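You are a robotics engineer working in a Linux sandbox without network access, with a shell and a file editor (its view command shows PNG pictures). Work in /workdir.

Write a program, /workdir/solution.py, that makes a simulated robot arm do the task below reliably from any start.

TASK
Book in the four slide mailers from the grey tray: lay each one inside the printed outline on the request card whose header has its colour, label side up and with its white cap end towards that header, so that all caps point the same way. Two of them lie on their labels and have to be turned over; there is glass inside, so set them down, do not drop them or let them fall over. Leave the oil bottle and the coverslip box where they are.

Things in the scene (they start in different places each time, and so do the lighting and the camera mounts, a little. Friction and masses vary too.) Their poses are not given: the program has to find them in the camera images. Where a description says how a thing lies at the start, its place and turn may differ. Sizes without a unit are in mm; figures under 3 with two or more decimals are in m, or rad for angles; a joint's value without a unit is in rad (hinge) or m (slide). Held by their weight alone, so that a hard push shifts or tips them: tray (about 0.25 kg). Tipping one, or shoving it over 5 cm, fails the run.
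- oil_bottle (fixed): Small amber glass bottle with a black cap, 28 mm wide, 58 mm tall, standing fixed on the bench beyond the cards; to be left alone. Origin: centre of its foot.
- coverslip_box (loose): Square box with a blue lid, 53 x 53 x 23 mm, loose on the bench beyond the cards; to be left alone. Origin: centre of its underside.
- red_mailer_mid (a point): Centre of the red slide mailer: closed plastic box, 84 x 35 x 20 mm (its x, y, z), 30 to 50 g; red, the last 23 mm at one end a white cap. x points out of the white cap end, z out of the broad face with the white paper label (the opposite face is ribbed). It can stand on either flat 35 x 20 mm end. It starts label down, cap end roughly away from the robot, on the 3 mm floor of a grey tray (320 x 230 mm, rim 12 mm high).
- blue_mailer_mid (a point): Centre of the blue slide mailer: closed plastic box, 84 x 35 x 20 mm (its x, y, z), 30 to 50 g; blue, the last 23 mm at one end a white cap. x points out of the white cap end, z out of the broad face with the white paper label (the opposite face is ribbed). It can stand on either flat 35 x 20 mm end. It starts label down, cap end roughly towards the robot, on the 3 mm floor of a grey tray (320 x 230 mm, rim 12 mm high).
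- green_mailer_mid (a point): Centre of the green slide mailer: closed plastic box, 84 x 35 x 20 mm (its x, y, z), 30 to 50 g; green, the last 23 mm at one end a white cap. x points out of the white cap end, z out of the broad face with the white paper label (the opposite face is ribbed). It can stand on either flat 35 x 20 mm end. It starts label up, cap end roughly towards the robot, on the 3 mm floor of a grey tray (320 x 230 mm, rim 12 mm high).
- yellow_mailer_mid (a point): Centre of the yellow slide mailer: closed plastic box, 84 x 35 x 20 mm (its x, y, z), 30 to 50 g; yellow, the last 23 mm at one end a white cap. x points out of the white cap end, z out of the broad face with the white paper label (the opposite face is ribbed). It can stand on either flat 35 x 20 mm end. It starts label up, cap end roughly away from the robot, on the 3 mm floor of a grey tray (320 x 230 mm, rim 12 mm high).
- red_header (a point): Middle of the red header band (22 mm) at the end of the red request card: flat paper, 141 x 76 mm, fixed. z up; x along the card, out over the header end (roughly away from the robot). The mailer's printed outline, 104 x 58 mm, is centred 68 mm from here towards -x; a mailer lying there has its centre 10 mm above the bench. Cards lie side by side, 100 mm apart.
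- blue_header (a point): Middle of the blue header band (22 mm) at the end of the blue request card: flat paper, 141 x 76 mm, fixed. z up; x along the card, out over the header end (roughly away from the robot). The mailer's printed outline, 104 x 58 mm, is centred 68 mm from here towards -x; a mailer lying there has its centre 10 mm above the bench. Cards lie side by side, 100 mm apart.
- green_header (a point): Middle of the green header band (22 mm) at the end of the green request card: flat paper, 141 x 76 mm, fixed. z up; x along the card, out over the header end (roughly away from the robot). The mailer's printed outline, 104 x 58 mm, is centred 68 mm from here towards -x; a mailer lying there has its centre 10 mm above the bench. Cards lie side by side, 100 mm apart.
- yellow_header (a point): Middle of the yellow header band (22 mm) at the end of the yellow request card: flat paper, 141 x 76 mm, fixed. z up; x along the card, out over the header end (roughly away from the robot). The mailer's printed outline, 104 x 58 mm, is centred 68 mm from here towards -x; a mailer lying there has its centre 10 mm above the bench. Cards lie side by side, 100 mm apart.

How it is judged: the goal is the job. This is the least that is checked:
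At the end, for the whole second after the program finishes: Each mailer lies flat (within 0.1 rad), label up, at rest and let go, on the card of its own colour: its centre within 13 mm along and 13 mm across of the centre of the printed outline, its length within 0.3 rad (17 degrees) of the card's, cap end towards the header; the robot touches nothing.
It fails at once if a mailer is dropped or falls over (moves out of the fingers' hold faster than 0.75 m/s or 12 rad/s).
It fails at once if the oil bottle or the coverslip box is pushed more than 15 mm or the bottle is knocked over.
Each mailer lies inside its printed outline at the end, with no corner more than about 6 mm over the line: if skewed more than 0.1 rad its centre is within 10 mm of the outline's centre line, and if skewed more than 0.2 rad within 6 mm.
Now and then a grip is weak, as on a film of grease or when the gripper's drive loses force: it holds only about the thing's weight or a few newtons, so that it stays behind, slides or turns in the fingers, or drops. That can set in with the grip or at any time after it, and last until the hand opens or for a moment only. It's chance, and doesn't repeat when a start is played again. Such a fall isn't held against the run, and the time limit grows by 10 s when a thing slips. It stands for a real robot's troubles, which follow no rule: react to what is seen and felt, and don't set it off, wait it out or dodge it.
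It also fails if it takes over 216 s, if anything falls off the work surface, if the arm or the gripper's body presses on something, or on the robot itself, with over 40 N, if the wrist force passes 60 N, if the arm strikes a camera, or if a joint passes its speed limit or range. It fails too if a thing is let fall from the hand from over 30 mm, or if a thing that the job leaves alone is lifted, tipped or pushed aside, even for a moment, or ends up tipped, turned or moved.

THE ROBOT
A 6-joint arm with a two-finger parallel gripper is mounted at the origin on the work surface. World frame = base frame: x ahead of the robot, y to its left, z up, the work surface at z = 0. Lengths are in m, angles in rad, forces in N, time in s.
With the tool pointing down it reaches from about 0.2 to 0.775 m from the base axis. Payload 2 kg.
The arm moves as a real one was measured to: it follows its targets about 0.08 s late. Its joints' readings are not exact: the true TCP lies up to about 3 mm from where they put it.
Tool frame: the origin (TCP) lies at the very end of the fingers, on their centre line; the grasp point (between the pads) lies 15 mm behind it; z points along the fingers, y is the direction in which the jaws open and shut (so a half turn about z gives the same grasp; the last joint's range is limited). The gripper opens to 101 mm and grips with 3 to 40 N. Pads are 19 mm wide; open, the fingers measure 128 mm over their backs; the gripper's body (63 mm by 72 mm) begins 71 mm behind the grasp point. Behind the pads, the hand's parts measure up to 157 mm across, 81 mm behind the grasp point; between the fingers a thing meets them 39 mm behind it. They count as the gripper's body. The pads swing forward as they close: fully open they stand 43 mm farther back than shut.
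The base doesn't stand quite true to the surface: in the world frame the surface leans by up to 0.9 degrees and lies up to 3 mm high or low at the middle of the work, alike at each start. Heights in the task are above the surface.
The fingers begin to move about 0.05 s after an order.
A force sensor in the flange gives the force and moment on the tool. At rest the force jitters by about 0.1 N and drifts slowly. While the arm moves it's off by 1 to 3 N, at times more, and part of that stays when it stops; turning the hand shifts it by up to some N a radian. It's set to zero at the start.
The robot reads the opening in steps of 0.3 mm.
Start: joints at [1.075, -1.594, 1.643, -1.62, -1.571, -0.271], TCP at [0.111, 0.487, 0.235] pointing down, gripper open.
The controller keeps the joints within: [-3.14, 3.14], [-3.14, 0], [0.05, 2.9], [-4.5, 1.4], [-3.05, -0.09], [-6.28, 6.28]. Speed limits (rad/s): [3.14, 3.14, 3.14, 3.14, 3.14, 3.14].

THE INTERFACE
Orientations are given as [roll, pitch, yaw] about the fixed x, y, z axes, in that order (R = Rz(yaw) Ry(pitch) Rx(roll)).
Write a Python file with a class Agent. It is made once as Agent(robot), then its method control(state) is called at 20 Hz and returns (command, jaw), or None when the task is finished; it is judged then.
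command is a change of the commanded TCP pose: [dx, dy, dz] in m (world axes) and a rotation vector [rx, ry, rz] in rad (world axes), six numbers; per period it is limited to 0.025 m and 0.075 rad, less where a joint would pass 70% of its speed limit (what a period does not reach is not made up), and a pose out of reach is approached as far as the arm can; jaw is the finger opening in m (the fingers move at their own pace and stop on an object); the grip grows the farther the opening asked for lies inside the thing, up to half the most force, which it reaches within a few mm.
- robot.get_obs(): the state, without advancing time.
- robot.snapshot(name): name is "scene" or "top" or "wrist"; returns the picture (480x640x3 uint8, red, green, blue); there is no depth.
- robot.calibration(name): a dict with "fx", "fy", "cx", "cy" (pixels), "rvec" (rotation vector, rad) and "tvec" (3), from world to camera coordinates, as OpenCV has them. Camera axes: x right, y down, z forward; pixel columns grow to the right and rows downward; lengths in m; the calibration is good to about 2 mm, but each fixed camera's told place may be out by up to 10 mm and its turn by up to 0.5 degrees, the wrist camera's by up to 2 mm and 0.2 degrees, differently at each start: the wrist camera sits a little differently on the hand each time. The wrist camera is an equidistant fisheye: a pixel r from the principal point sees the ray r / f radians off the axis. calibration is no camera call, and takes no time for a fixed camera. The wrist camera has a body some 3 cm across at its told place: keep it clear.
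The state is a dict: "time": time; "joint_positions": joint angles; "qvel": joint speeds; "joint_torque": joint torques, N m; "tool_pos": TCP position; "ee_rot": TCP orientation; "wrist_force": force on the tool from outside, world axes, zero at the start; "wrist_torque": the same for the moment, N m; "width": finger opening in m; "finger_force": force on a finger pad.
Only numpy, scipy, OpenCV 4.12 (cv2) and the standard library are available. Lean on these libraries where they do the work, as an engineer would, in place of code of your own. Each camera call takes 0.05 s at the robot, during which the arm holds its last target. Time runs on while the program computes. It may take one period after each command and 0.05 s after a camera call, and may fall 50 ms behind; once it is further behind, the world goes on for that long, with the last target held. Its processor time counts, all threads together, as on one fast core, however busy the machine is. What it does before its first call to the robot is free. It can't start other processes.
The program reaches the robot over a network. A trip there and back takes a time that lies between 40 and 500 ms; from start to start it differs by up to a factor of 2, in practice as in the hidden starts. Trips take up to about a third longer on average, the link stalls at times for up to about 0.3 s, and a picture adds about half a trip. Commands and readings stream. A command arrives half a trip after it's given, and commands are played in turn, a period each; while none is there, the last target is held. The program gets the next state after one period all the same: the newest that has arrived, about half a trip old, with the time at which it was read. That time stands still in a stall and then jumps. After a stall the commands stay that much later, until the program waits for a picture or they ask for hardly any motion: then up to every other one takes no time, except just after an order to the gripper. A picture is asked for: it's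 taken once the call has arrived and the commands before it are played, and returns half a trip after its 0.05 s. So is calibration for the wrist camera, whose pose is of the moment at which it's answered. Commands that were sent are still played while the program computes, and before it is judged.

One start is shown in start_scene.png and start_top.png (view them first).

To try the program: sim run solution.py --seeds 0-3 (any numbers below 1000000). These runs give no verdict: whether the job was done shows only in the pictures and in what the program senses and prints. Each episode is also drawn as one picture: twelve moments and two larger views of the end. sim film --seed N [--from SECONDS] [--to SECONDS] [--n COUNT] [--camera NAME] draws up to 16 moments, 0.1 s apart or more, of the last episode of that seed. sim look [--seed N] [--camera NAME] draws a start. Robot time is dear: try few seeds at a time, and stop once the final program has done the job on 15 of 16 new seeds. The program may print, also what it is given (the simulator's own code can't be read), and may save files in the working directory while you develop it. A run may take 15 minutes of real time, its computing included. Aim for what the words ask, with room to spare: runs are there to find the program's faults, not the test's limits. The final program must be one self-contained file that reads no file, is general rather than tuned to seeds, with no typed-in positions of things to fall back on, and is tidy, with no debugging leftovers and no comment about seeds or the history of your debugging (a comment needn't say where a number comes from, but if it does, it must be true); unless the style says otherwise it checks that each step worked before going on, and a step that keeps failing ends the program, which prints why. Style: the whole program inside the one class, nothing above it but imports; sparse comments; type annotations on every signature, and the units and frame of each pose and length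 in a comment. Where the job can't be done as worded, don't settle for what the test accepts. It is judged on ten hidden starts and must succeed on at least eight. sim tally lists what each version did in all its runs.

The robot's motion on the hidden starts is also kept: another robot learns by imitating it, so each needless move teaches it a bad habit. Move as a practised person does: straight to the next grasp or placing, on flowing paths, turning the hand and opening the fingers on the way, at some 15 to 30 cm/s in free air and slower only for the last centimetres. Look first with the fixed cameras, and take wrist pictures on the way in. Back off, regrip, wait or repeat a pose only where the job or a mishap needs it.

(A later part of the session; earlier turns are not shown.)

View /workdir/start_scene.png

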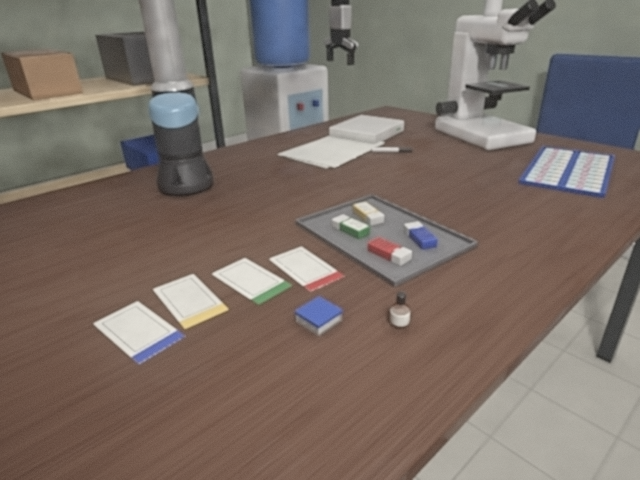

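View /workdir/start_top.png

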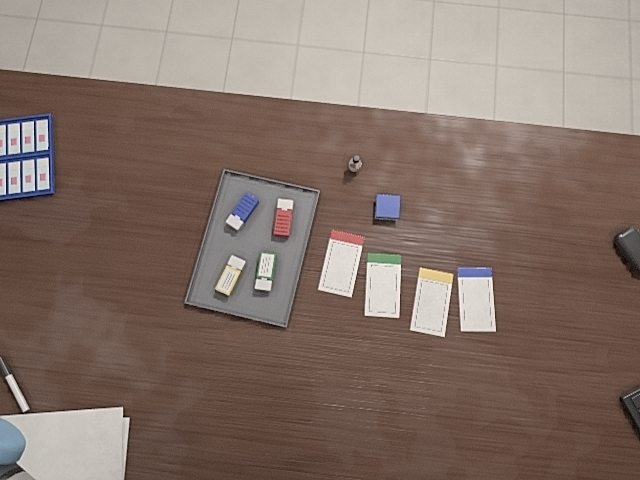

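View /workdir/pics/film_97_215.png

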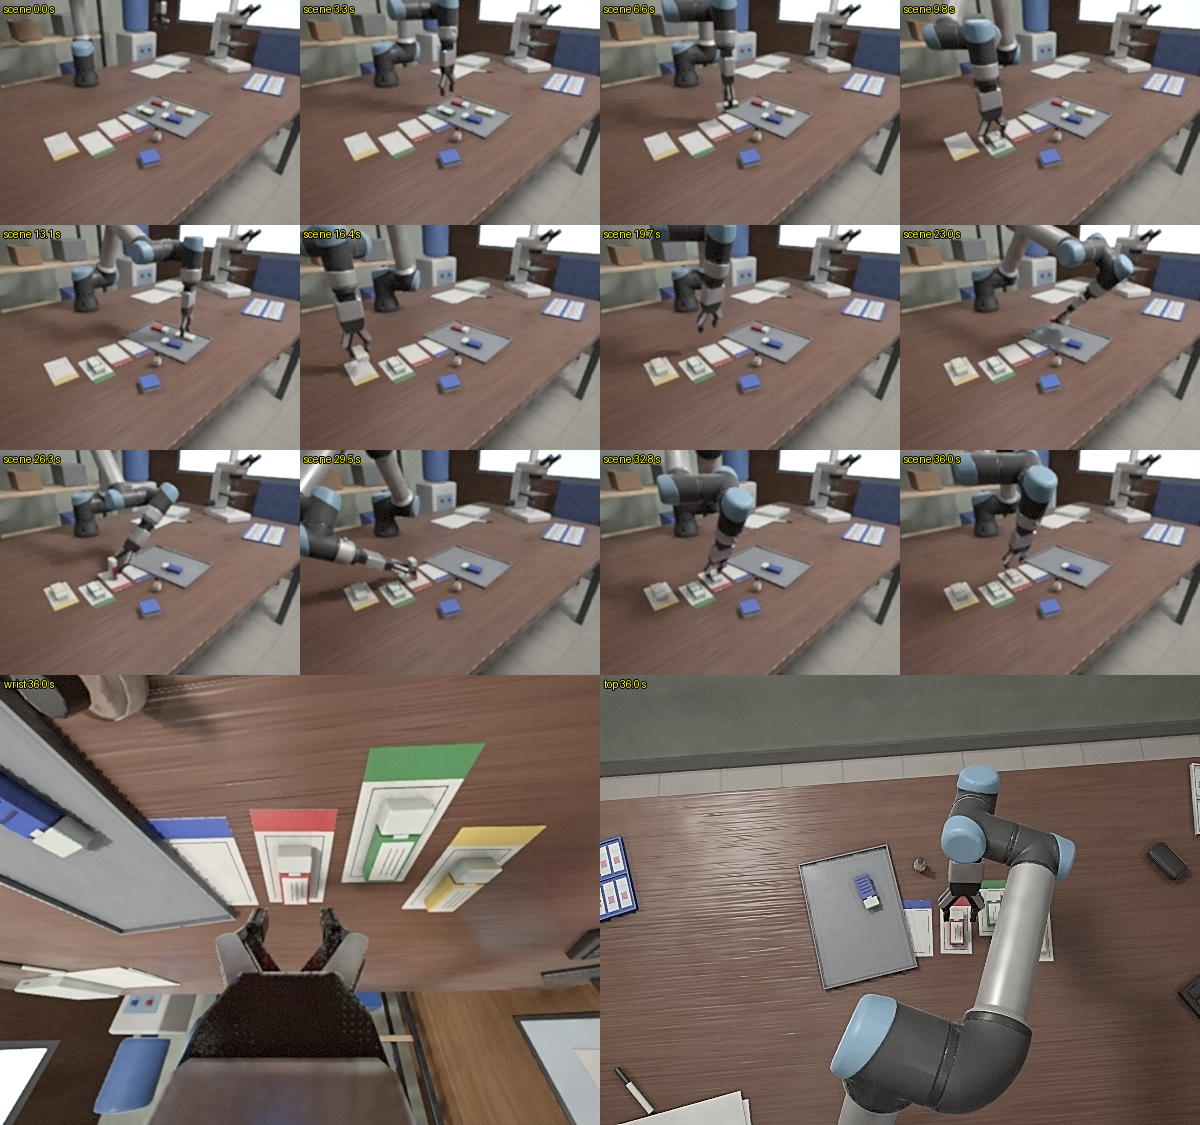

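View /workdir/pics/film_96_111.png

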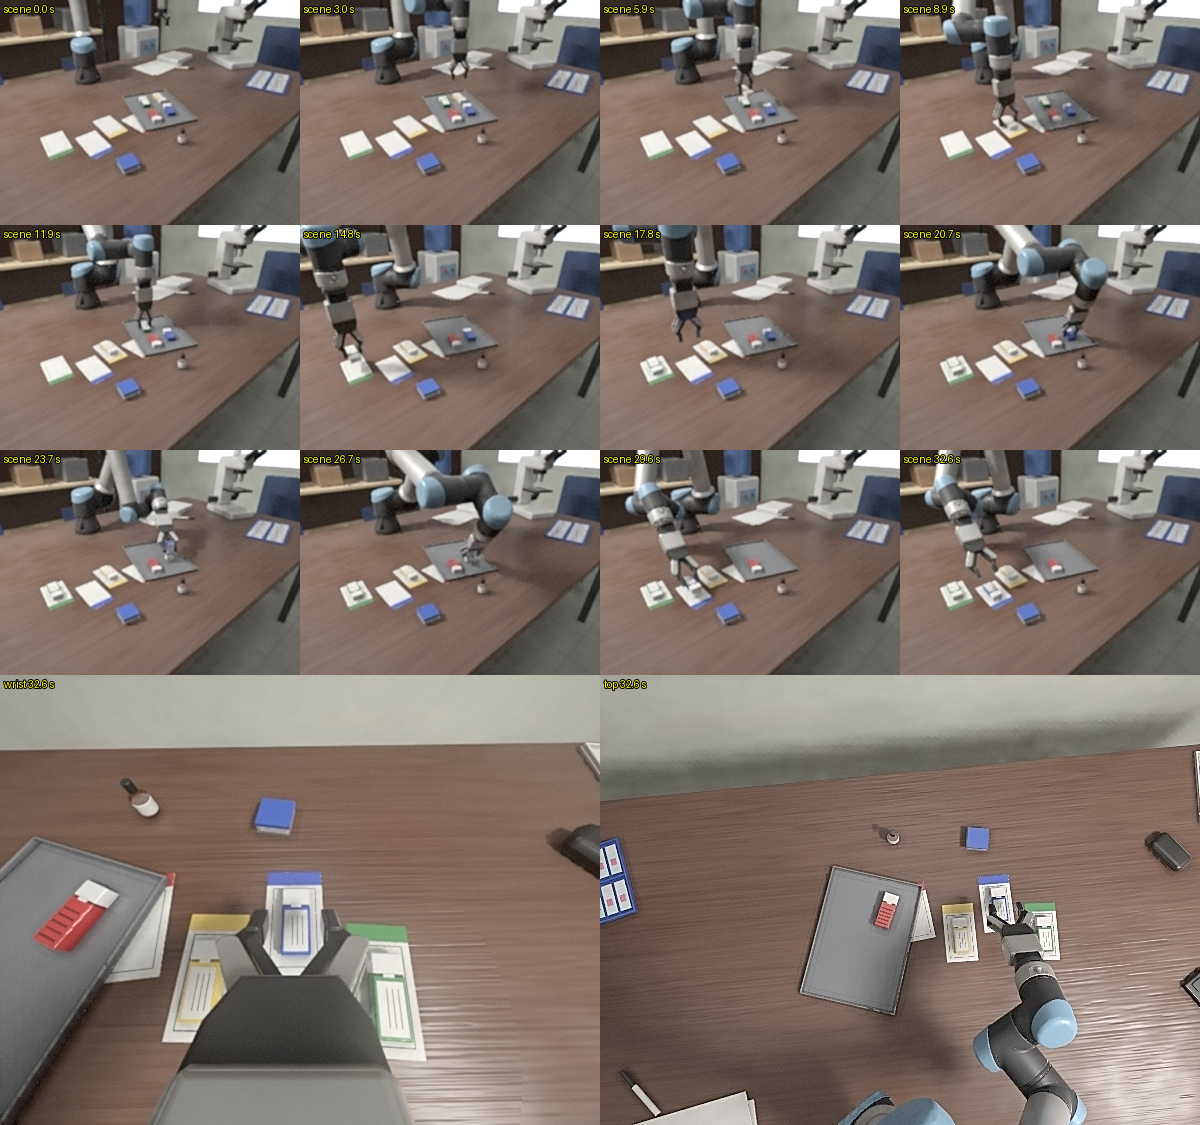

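```bash
cd /workdir && cat > ends.py <<'EOF'
import cv2,glob,sys,numpy as np
ims=[]
for s in sys.argv[1:]:
    im=cv2.imread(sorted(glob.glob(f'pics/film_*_{s}.png'))[-1]);e=im[675:]
    x=np.hstack([e[:, :600],cv2.resize(e[125:375,720:1120],(720,450),interpolation=cv2.INTER_CUBIC)]);cv2.putText(x,s,(520,30),0,.9,(0,255,0),2);ims.append(x)
cv2.imwrite('m.png',np.vstack(ims))
EOF
md5sum solution.py; sim run solution.py --seeds 180-183 | grep -v drawn; python ends.py 180 181 182 183
```

View /workdir/m.png

```text
58b17fd49f0f107e0394698c4480cae6  solution.py
seed 180: ran (49.48 s, 0.7 s of it while the program computed)
  peaks (forces smoothed over 0.04 s; joint_speed as a share of its limit): {'wrist_N': 14.64, 'joint_speed': 0.58}
  printed:
    All four mailers are booked in
seed 181: ran (51.42 s, 0.58 s of it while the program computed)
  peaks (forces smoothed over 0.04 s; joint_speed as a share of its limit): {'wrist_N': 14.32, 'joint_speed': 0.57}
  printed:
    All four mailers are booked in
seed 182: ran (49.06 s, 0.57 s of it while the program computed)
  peaks (forces smoothed over 0.04 s; joint_speed as a share of its limit): {'wrist_N': 13.54, 'joint_speed': 0.58}
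  printed:
    All four mailers are booked in
seed 183: ran (50.68 s, 0.93 s of it while the program computed)
  peaks (forces smoothed over 0.04 s; joint_speed as a share of its limit): {'wrist_N': 15.82, 'joint_speed': 0.58}
  printed:
    All four mailers are booked in
4 run
```

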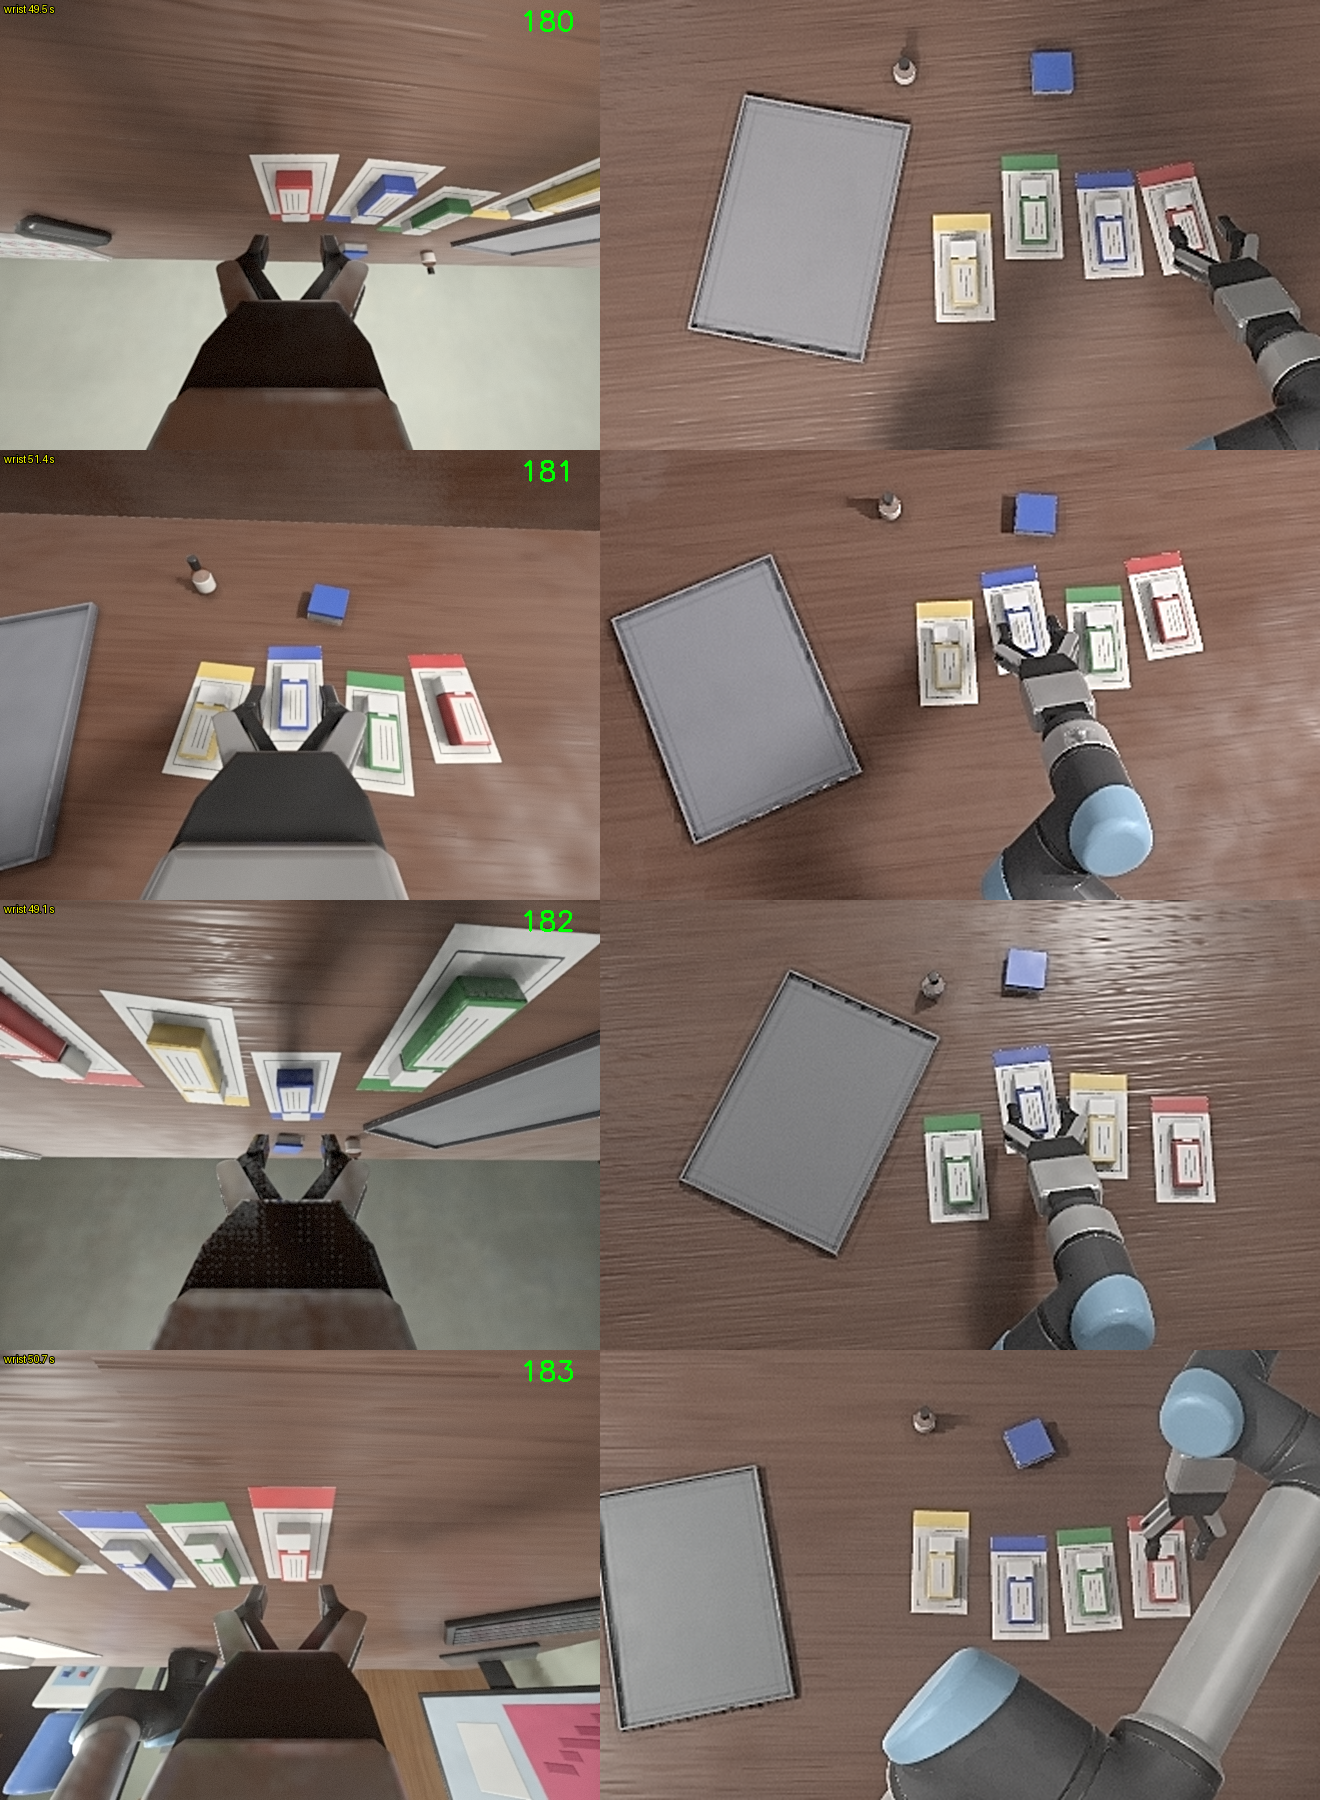

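```bash
cd /workdir && sim run solution.py --seeds 184-187 | grep -v drawn; python ends.py 184 185 186 187
```

View /workdir/m.png

```text
seed 184: ran (50.08 s, 0.42 s of it while the program computed)
  peaks (forces smoothed over 0.04 s; joint_speed as a share of its limit): {'wrist_N': 15.73, 'joint_speed': 0.58}
  printed:
    All four mailers are booked in
seed 185: ran (50.69 s, 0.47 s of it while the program computed)
  peaks (forces smoothed over 0.04 s; joint_speed as a share of its limit): {'wrist_N': 14.83, 'joint_speed': 0.58}
  printed:
    All four mailers are booked in
seed 186: ran (49.2 s, 0.63 s of it while the program computed)
  peaks (forces smoothed over 0.04 s; joint_speed as a share of its limit): {'wrist_N': 13.91, 'joint_speed': 0.58}
  printed:
    All four mailers are booked in
seed 187: ran (53.22 s, 0.69 s of it while the program computed)
  peaks (forces smoothed over 0.04 s; joint_speed as a share of its limit): {'wrist_N': 15.32, 'joint_speed': 0.58}
  printed:
    All four mailers are booked in
4 run
```

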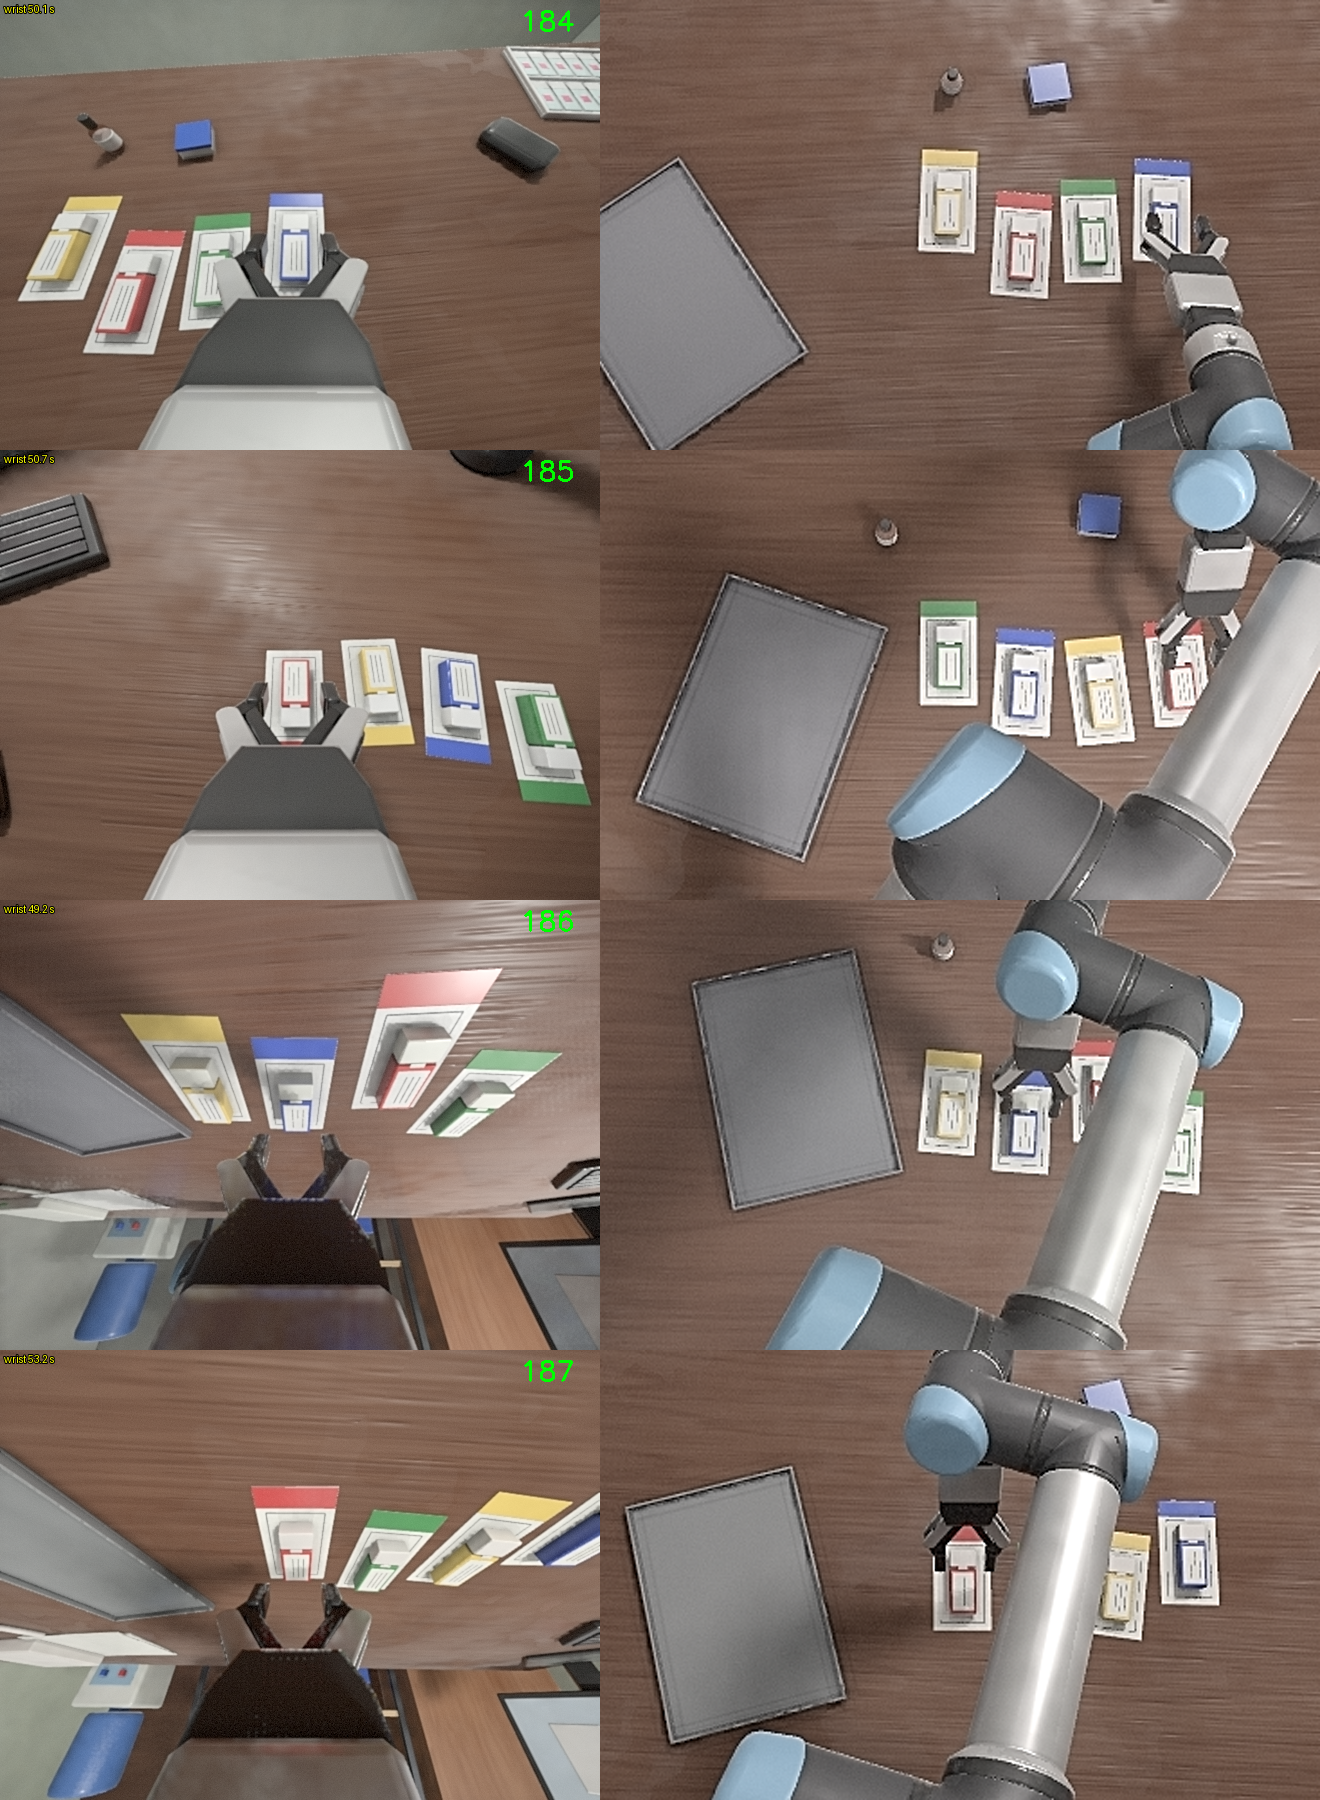

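```bash
cd /workdir && sim run solution.py --seeds 188-191 | grep -v drawn; python ends.py 188 189 190 191
```

View /workdir/m.png

```text
seed 188: ran (51.64 s, 0.48 s of it while the program computed)
  peaks (forces smoothed over 0.04 s; joint_speed as a share of its limit): {'wrist_N': 15.14, 'joint_speed': 0.58}
  printed:
    All four mailers are booked in
seed 189: ran (52.16 s, 0.57 s of it while the program computed)
  peaks (forces smoothed over 0.04 s; joint_speed as a share of its limit): {'wrist_N': 15.75, 'joint_speed': 0.56}
  printed:
    The red mailer has shifted in the fingers
    All four mailers are booked in
seed 190: ran (49.17 s, 0.47 s of it while the program computed)
  peaks (forces smoothed over 0.04 s; joint_speed as a share of its limit): {'wrist_N': 15.2, 'joint_speed': 0.58}
  printed:
    All four mailers are booked in
seed 191: ran (53.13 s, 0.31 s of it while the program computed)
  peaks (forces smoothed over 0.04 s; joint_speed as a share of its limit): {'wrist_N': 15.94, 'joint_speed': 0.58}
  printed:
    All four mailers are booked in
4 run
```

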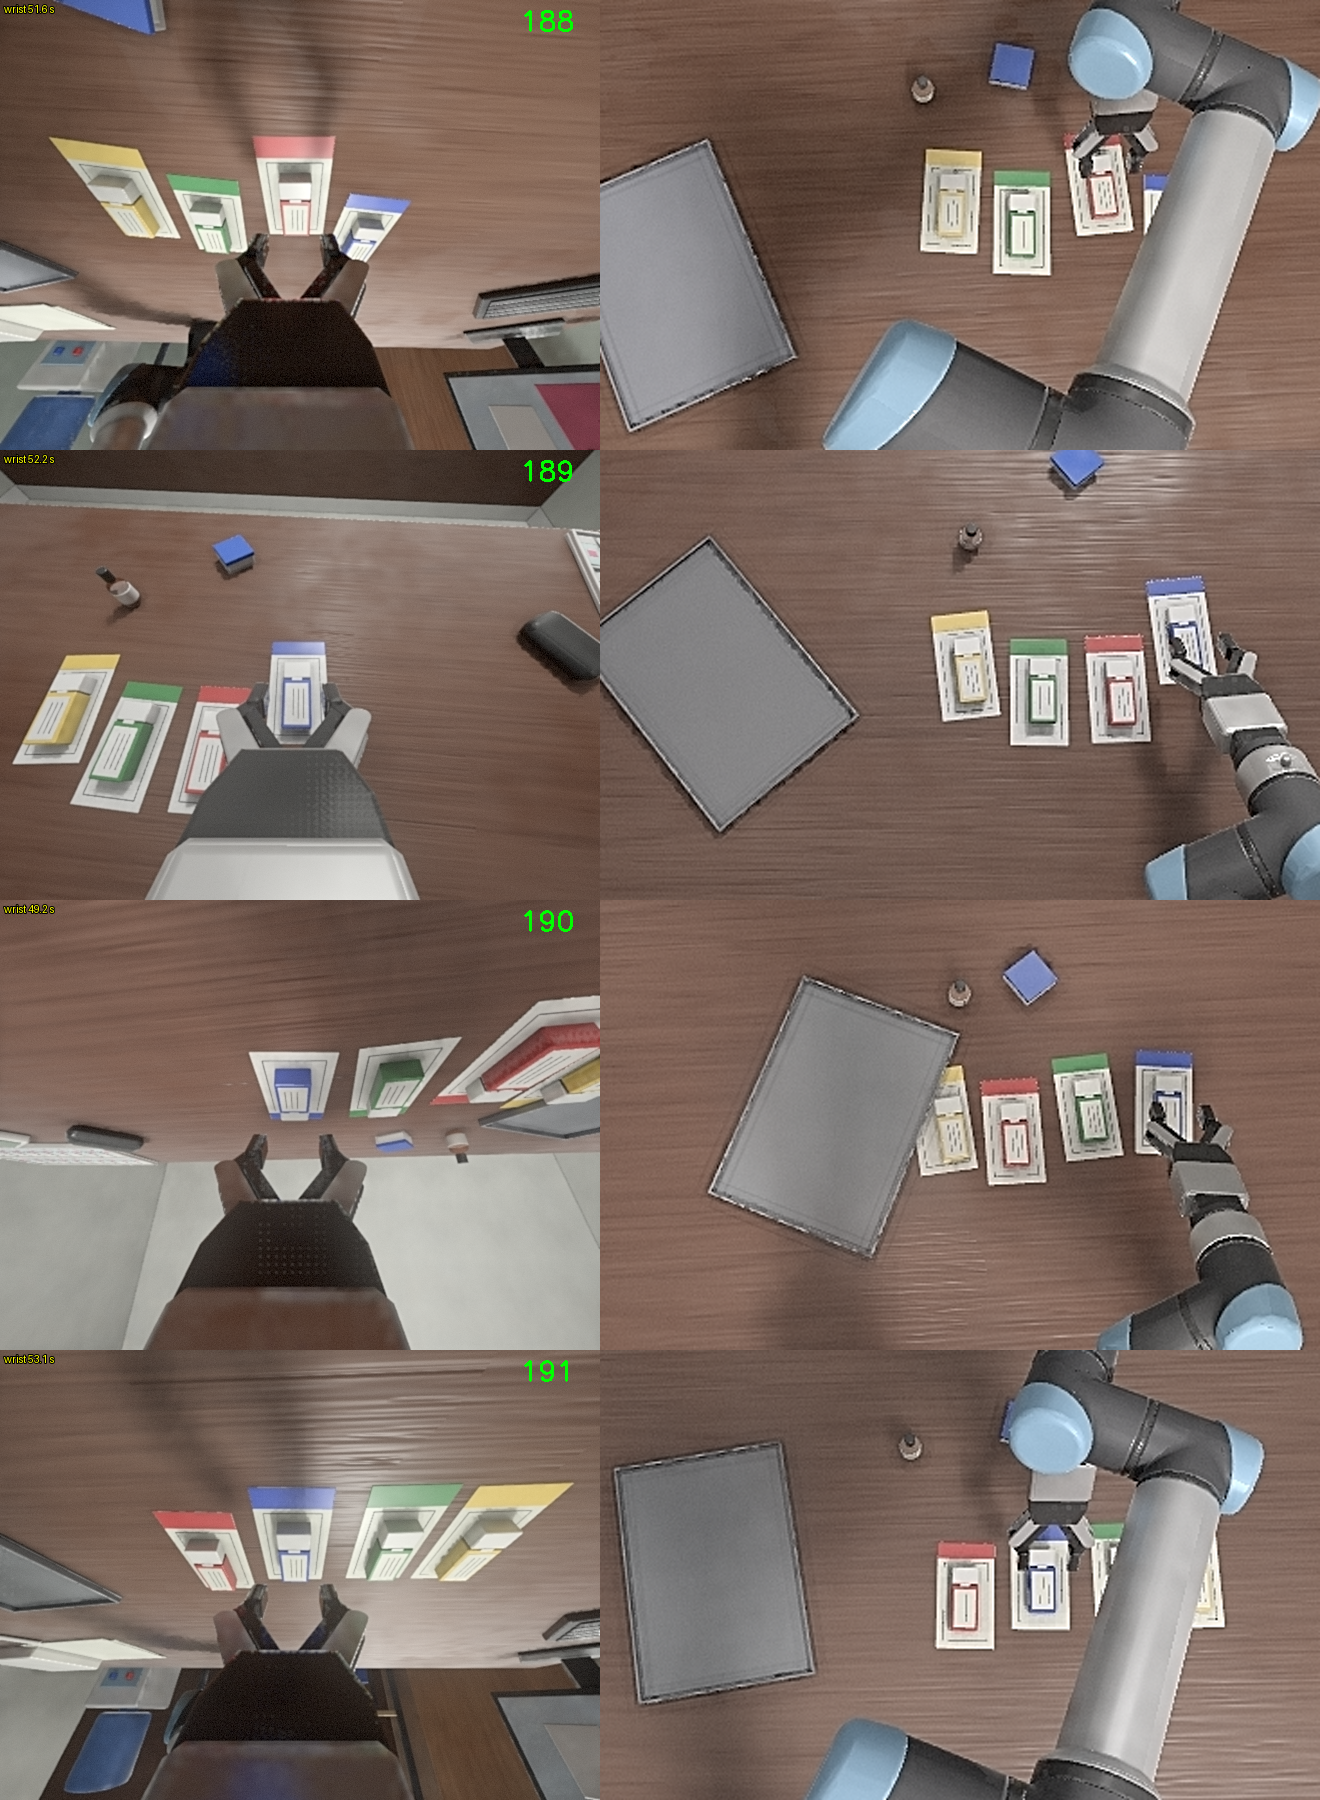

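```bash
cd /workdir && sim run solution.py --seeds 192-195 | grep -v drawn; python ends.py 192 193 194 195; sim tally | tail -2; md5sum solution.py
```

View /workdir/m.png

```text
seed 192: ran (50.99 s, 0.53 s of it while the program computed)
  peaks (forces smoothed over 0.04 s; joint_speed as a share of its limit): {'wrist_N': 13.79, 'joint_speed': 0.57}
  printed:
    All four mailers are booked in
seed 193: ran (52.3 s, 2.08 s of it while the program computed)
  peaks (forces smoothed over 0.04 s; joint_speed as a share of its limit): {'wrist_N': 48.4, 'joint_speed': 0.58}
  printed:
    The blue mailer has shifted in the fingers
    The blue mailer has shifted in the fingers
    The blue mailer has shifted in the fingers
    The blue mailer was not gripped; looking for it
    The red mailer has shifted in the fingers
    All four mailers are booked in
seed 194: ran (55.82 s, 1.18 s of it while the program computed)
  peaks (forces smoothed over 0.04 s; joint_speed as a share of its limit): {'wrist_N': 14.22, 'joint_speed': 0.57}
  printed:
    The blue mailer slipped out of the fingers; looking for it
    All four mailers are booked in
seed 195: ran (50.77 s, 0.55 s of it while the program computed)
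  peaks (forces smoothed over 0.04 s; joint_speed as a share of its limit): {'wrist_N': 12.56, 'joint_speed': 0.58}
  printed:
    All four mailers are booked in
4 run
version 24, solution.py: 16 runs, on seeds 160-175; peak wrist force 16 N, highest fall 0 mm, largest shift of a thing to be left alone 0 mm
version 25, solution.py as it stands: 18 runs, on seeds 111,180-195,215; peak wrist force 48 N, highest fall 11 mm, largest shift of a thing to be left alone 0 mm
58b17fd49f0f107e0394698c4480cae6  solution.py
```

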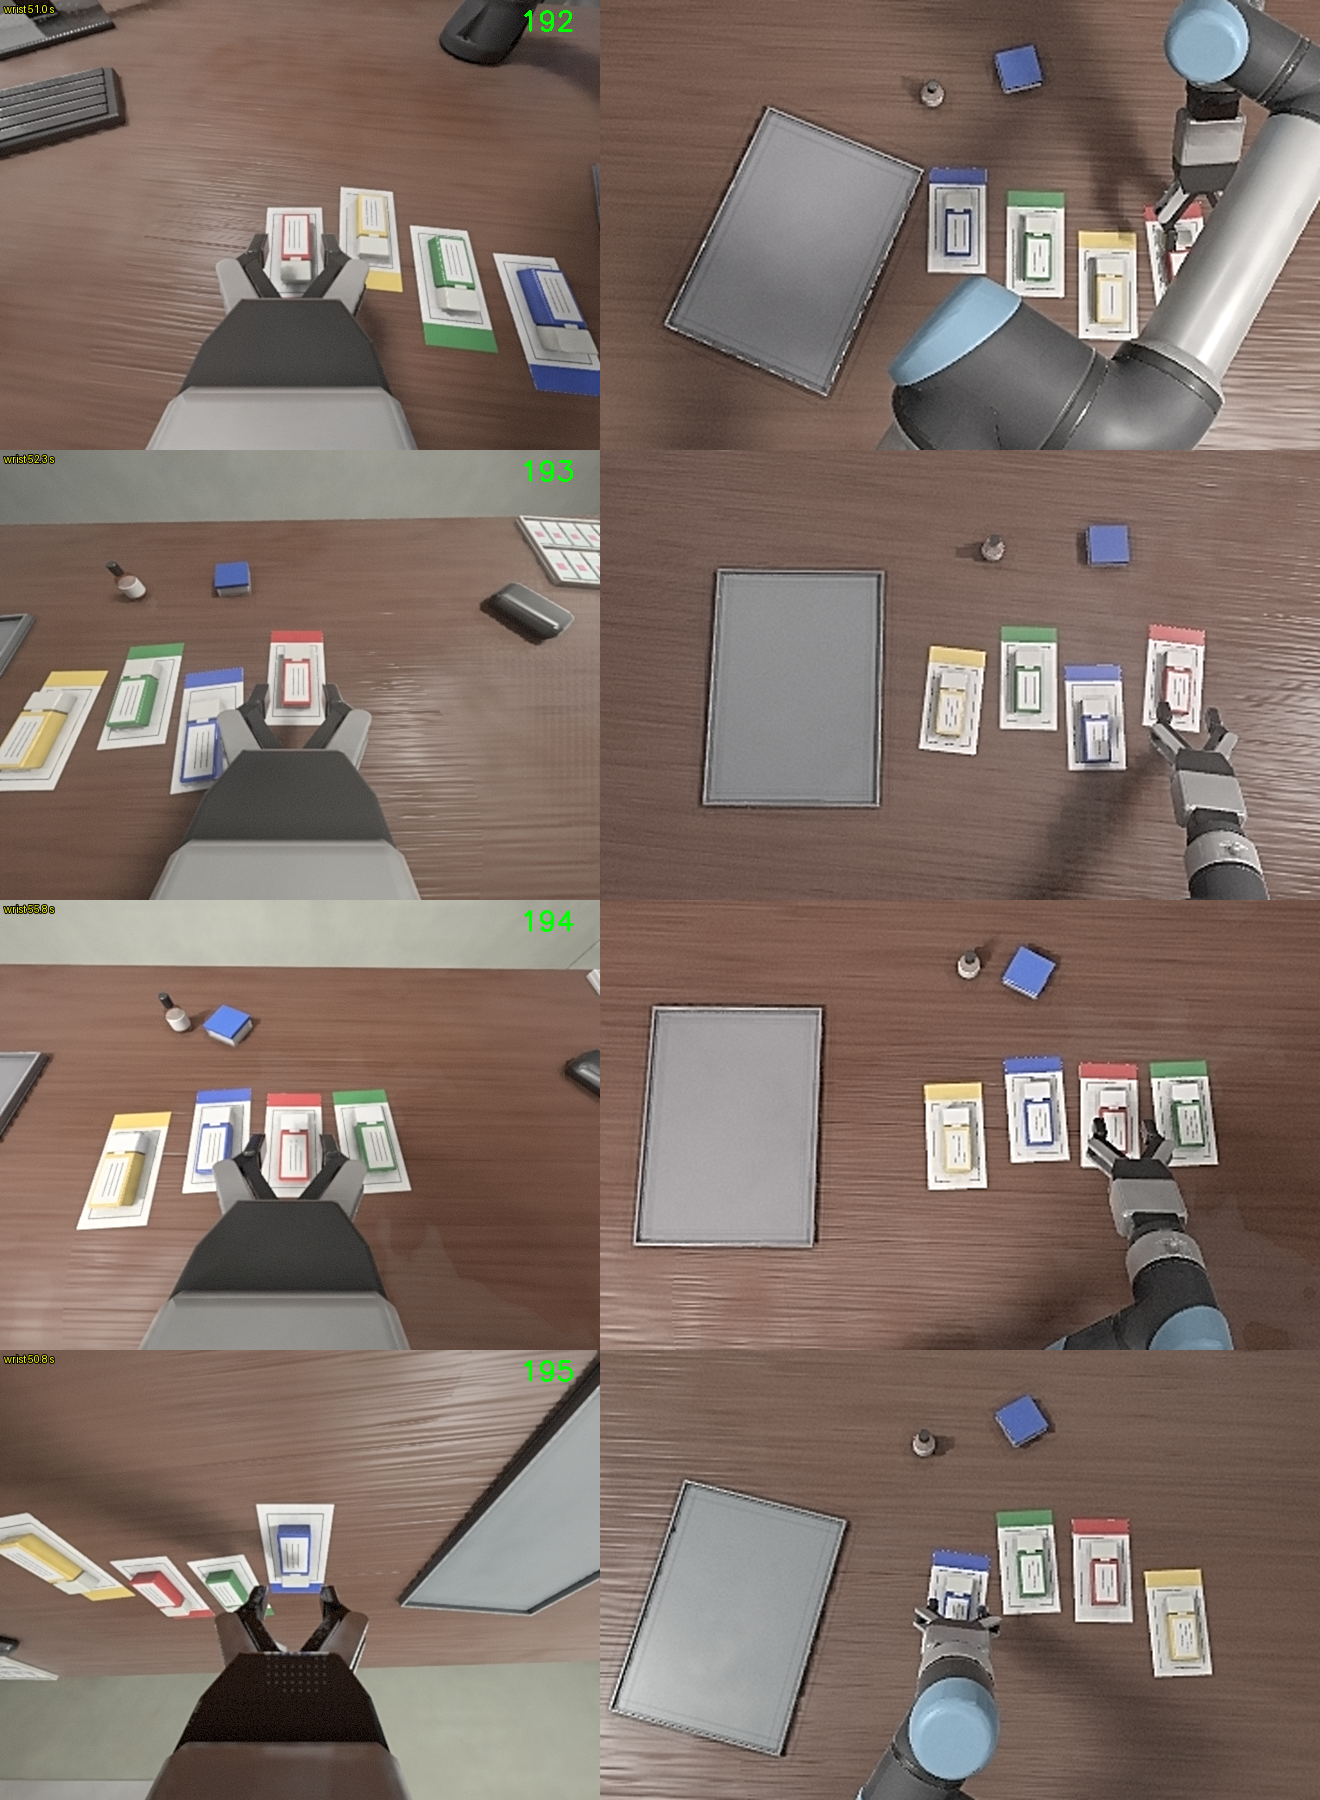

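```bash
cd /workdir && md5sum solution.py && sim tally | tail -25 && sim film --seed 193 --from 22 --to 38 --n 16 --camera scene
```

```text
58b17fd49f0f107e0394698c4480cae6  solution.py
versions 1-13: 31 runs
version 14, solution.py: 8 runs, on seeds 100-107; peak wrist force 16 N, highest fall 0 mm, largest shift of a thing to be left alone 0 mm
version 15, dev.py: 3 runs, on seeds 102-104; peak wrist force 15 N, highest fall 0 mm, largest shift of a thing to be left alone 0 mm
version 16, solution.py: 4 runs, on seeds 110-113; peak wrist force 15 N, highest fall 0 mm, largest shift of a thing to be left alone 0 mm
version 17, dev.py: 2 runs, on seeds 111,224; peak wrist force 15 N, highest fall 0 mm, largest shift of a thing to be left alone 42 mm
version 18, solution.py: 8 runs, on seeds 120-127; peak wrist force 61 N, highest fall 8 mm, largest shift of a thing to be left alone 0 mm
version 19, dev.py: 1 runs, on seeds 124; peak wrist force 16 N, highest fall 0 mm, largest shift of a thing to be left alone 0 mm
version 20, dev.py: 2 runs, on seeds 126-127; peak wrist force 15 N, highest fall 0 mm, largest shift of a thing to be left alone 0 mm
version 21, solution.py: 16 runs, on seeds 140-155; peak wrist force 54 N, highest fall 2 mm, largest shift of a thing to be left alone 0 mm
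version 22, dev.py: 2 runs, on seeds 152-153; peak wrist force 18 N, highest fall 0 mm, largest shift of a thing to be left alone 0 mm
version 23, dev.py: 2 runs, on seeds 148-149; peak wrist force 14 N, highest fall 0 mm, largest shift of a thing to be left alone 0 mm
version 24, solution.py: 16 runs, on seeds 160-175; peak wrist force 16 N, highest fall 0 mm, largest shift of a thing to be left alone 0 mm
version 25, solution.py as it stands: 18 runs, on seeds 111,180-195,215; peak wrist force 48 N, highest fall 11 mm, largest shift of a thing to be left alone 0 mm
picture: /workdir/pics/part_23_193.png
```

View /workdir/pics/part_23_193.png

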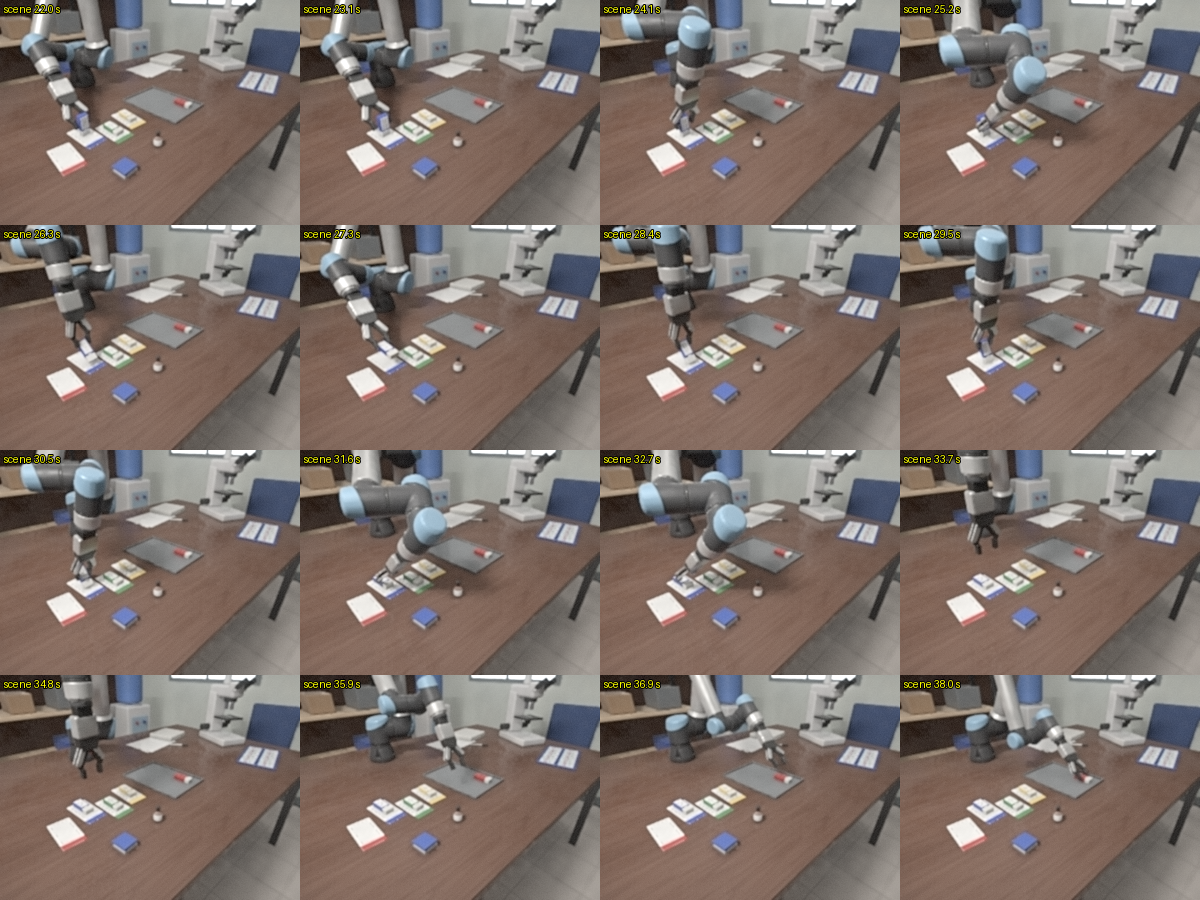

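```bash
cd /workdir && sim film --seed 193 --from 29.0 --to 32.0 --n 16 --camera wrist
```

```text
picture: /workdir/pics/part_24_193.png
```

View /workdir/pics/part_24_193.png

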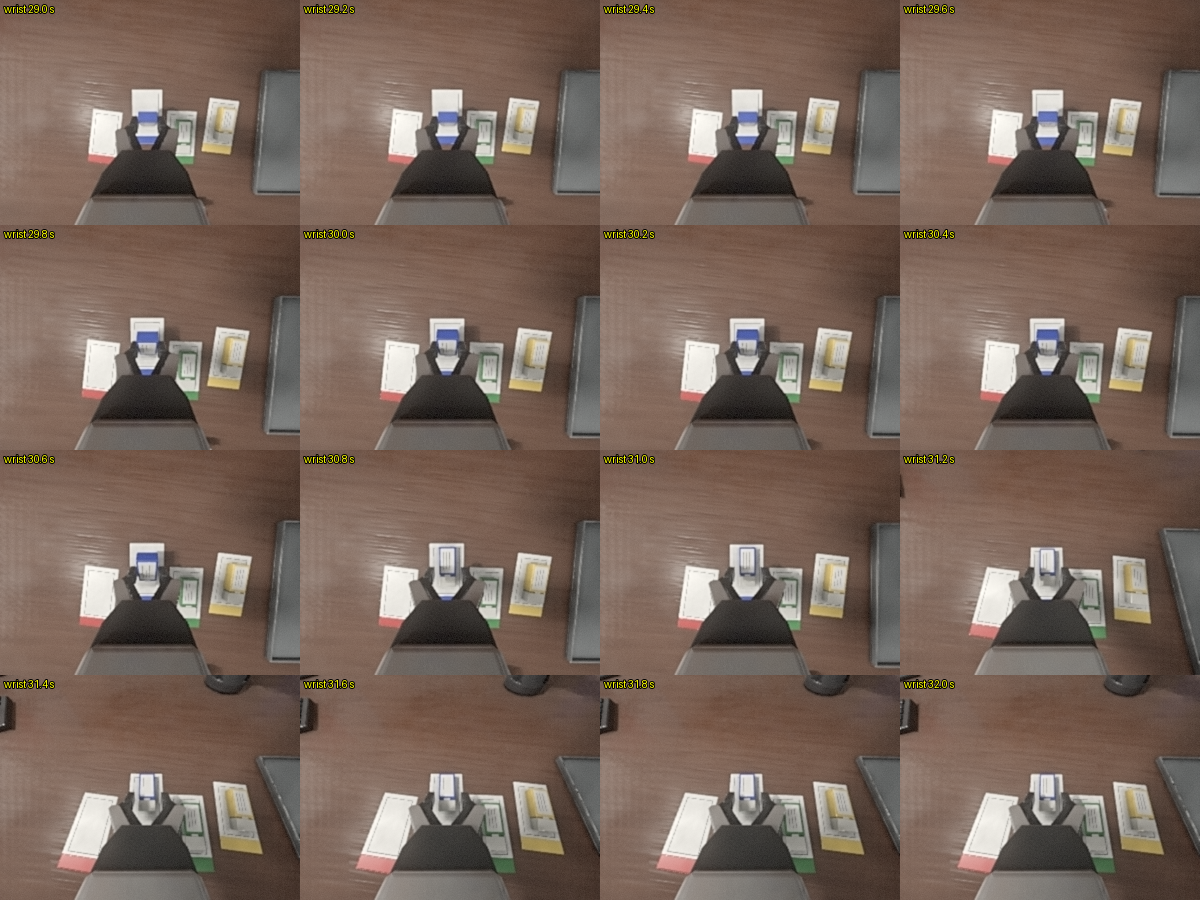

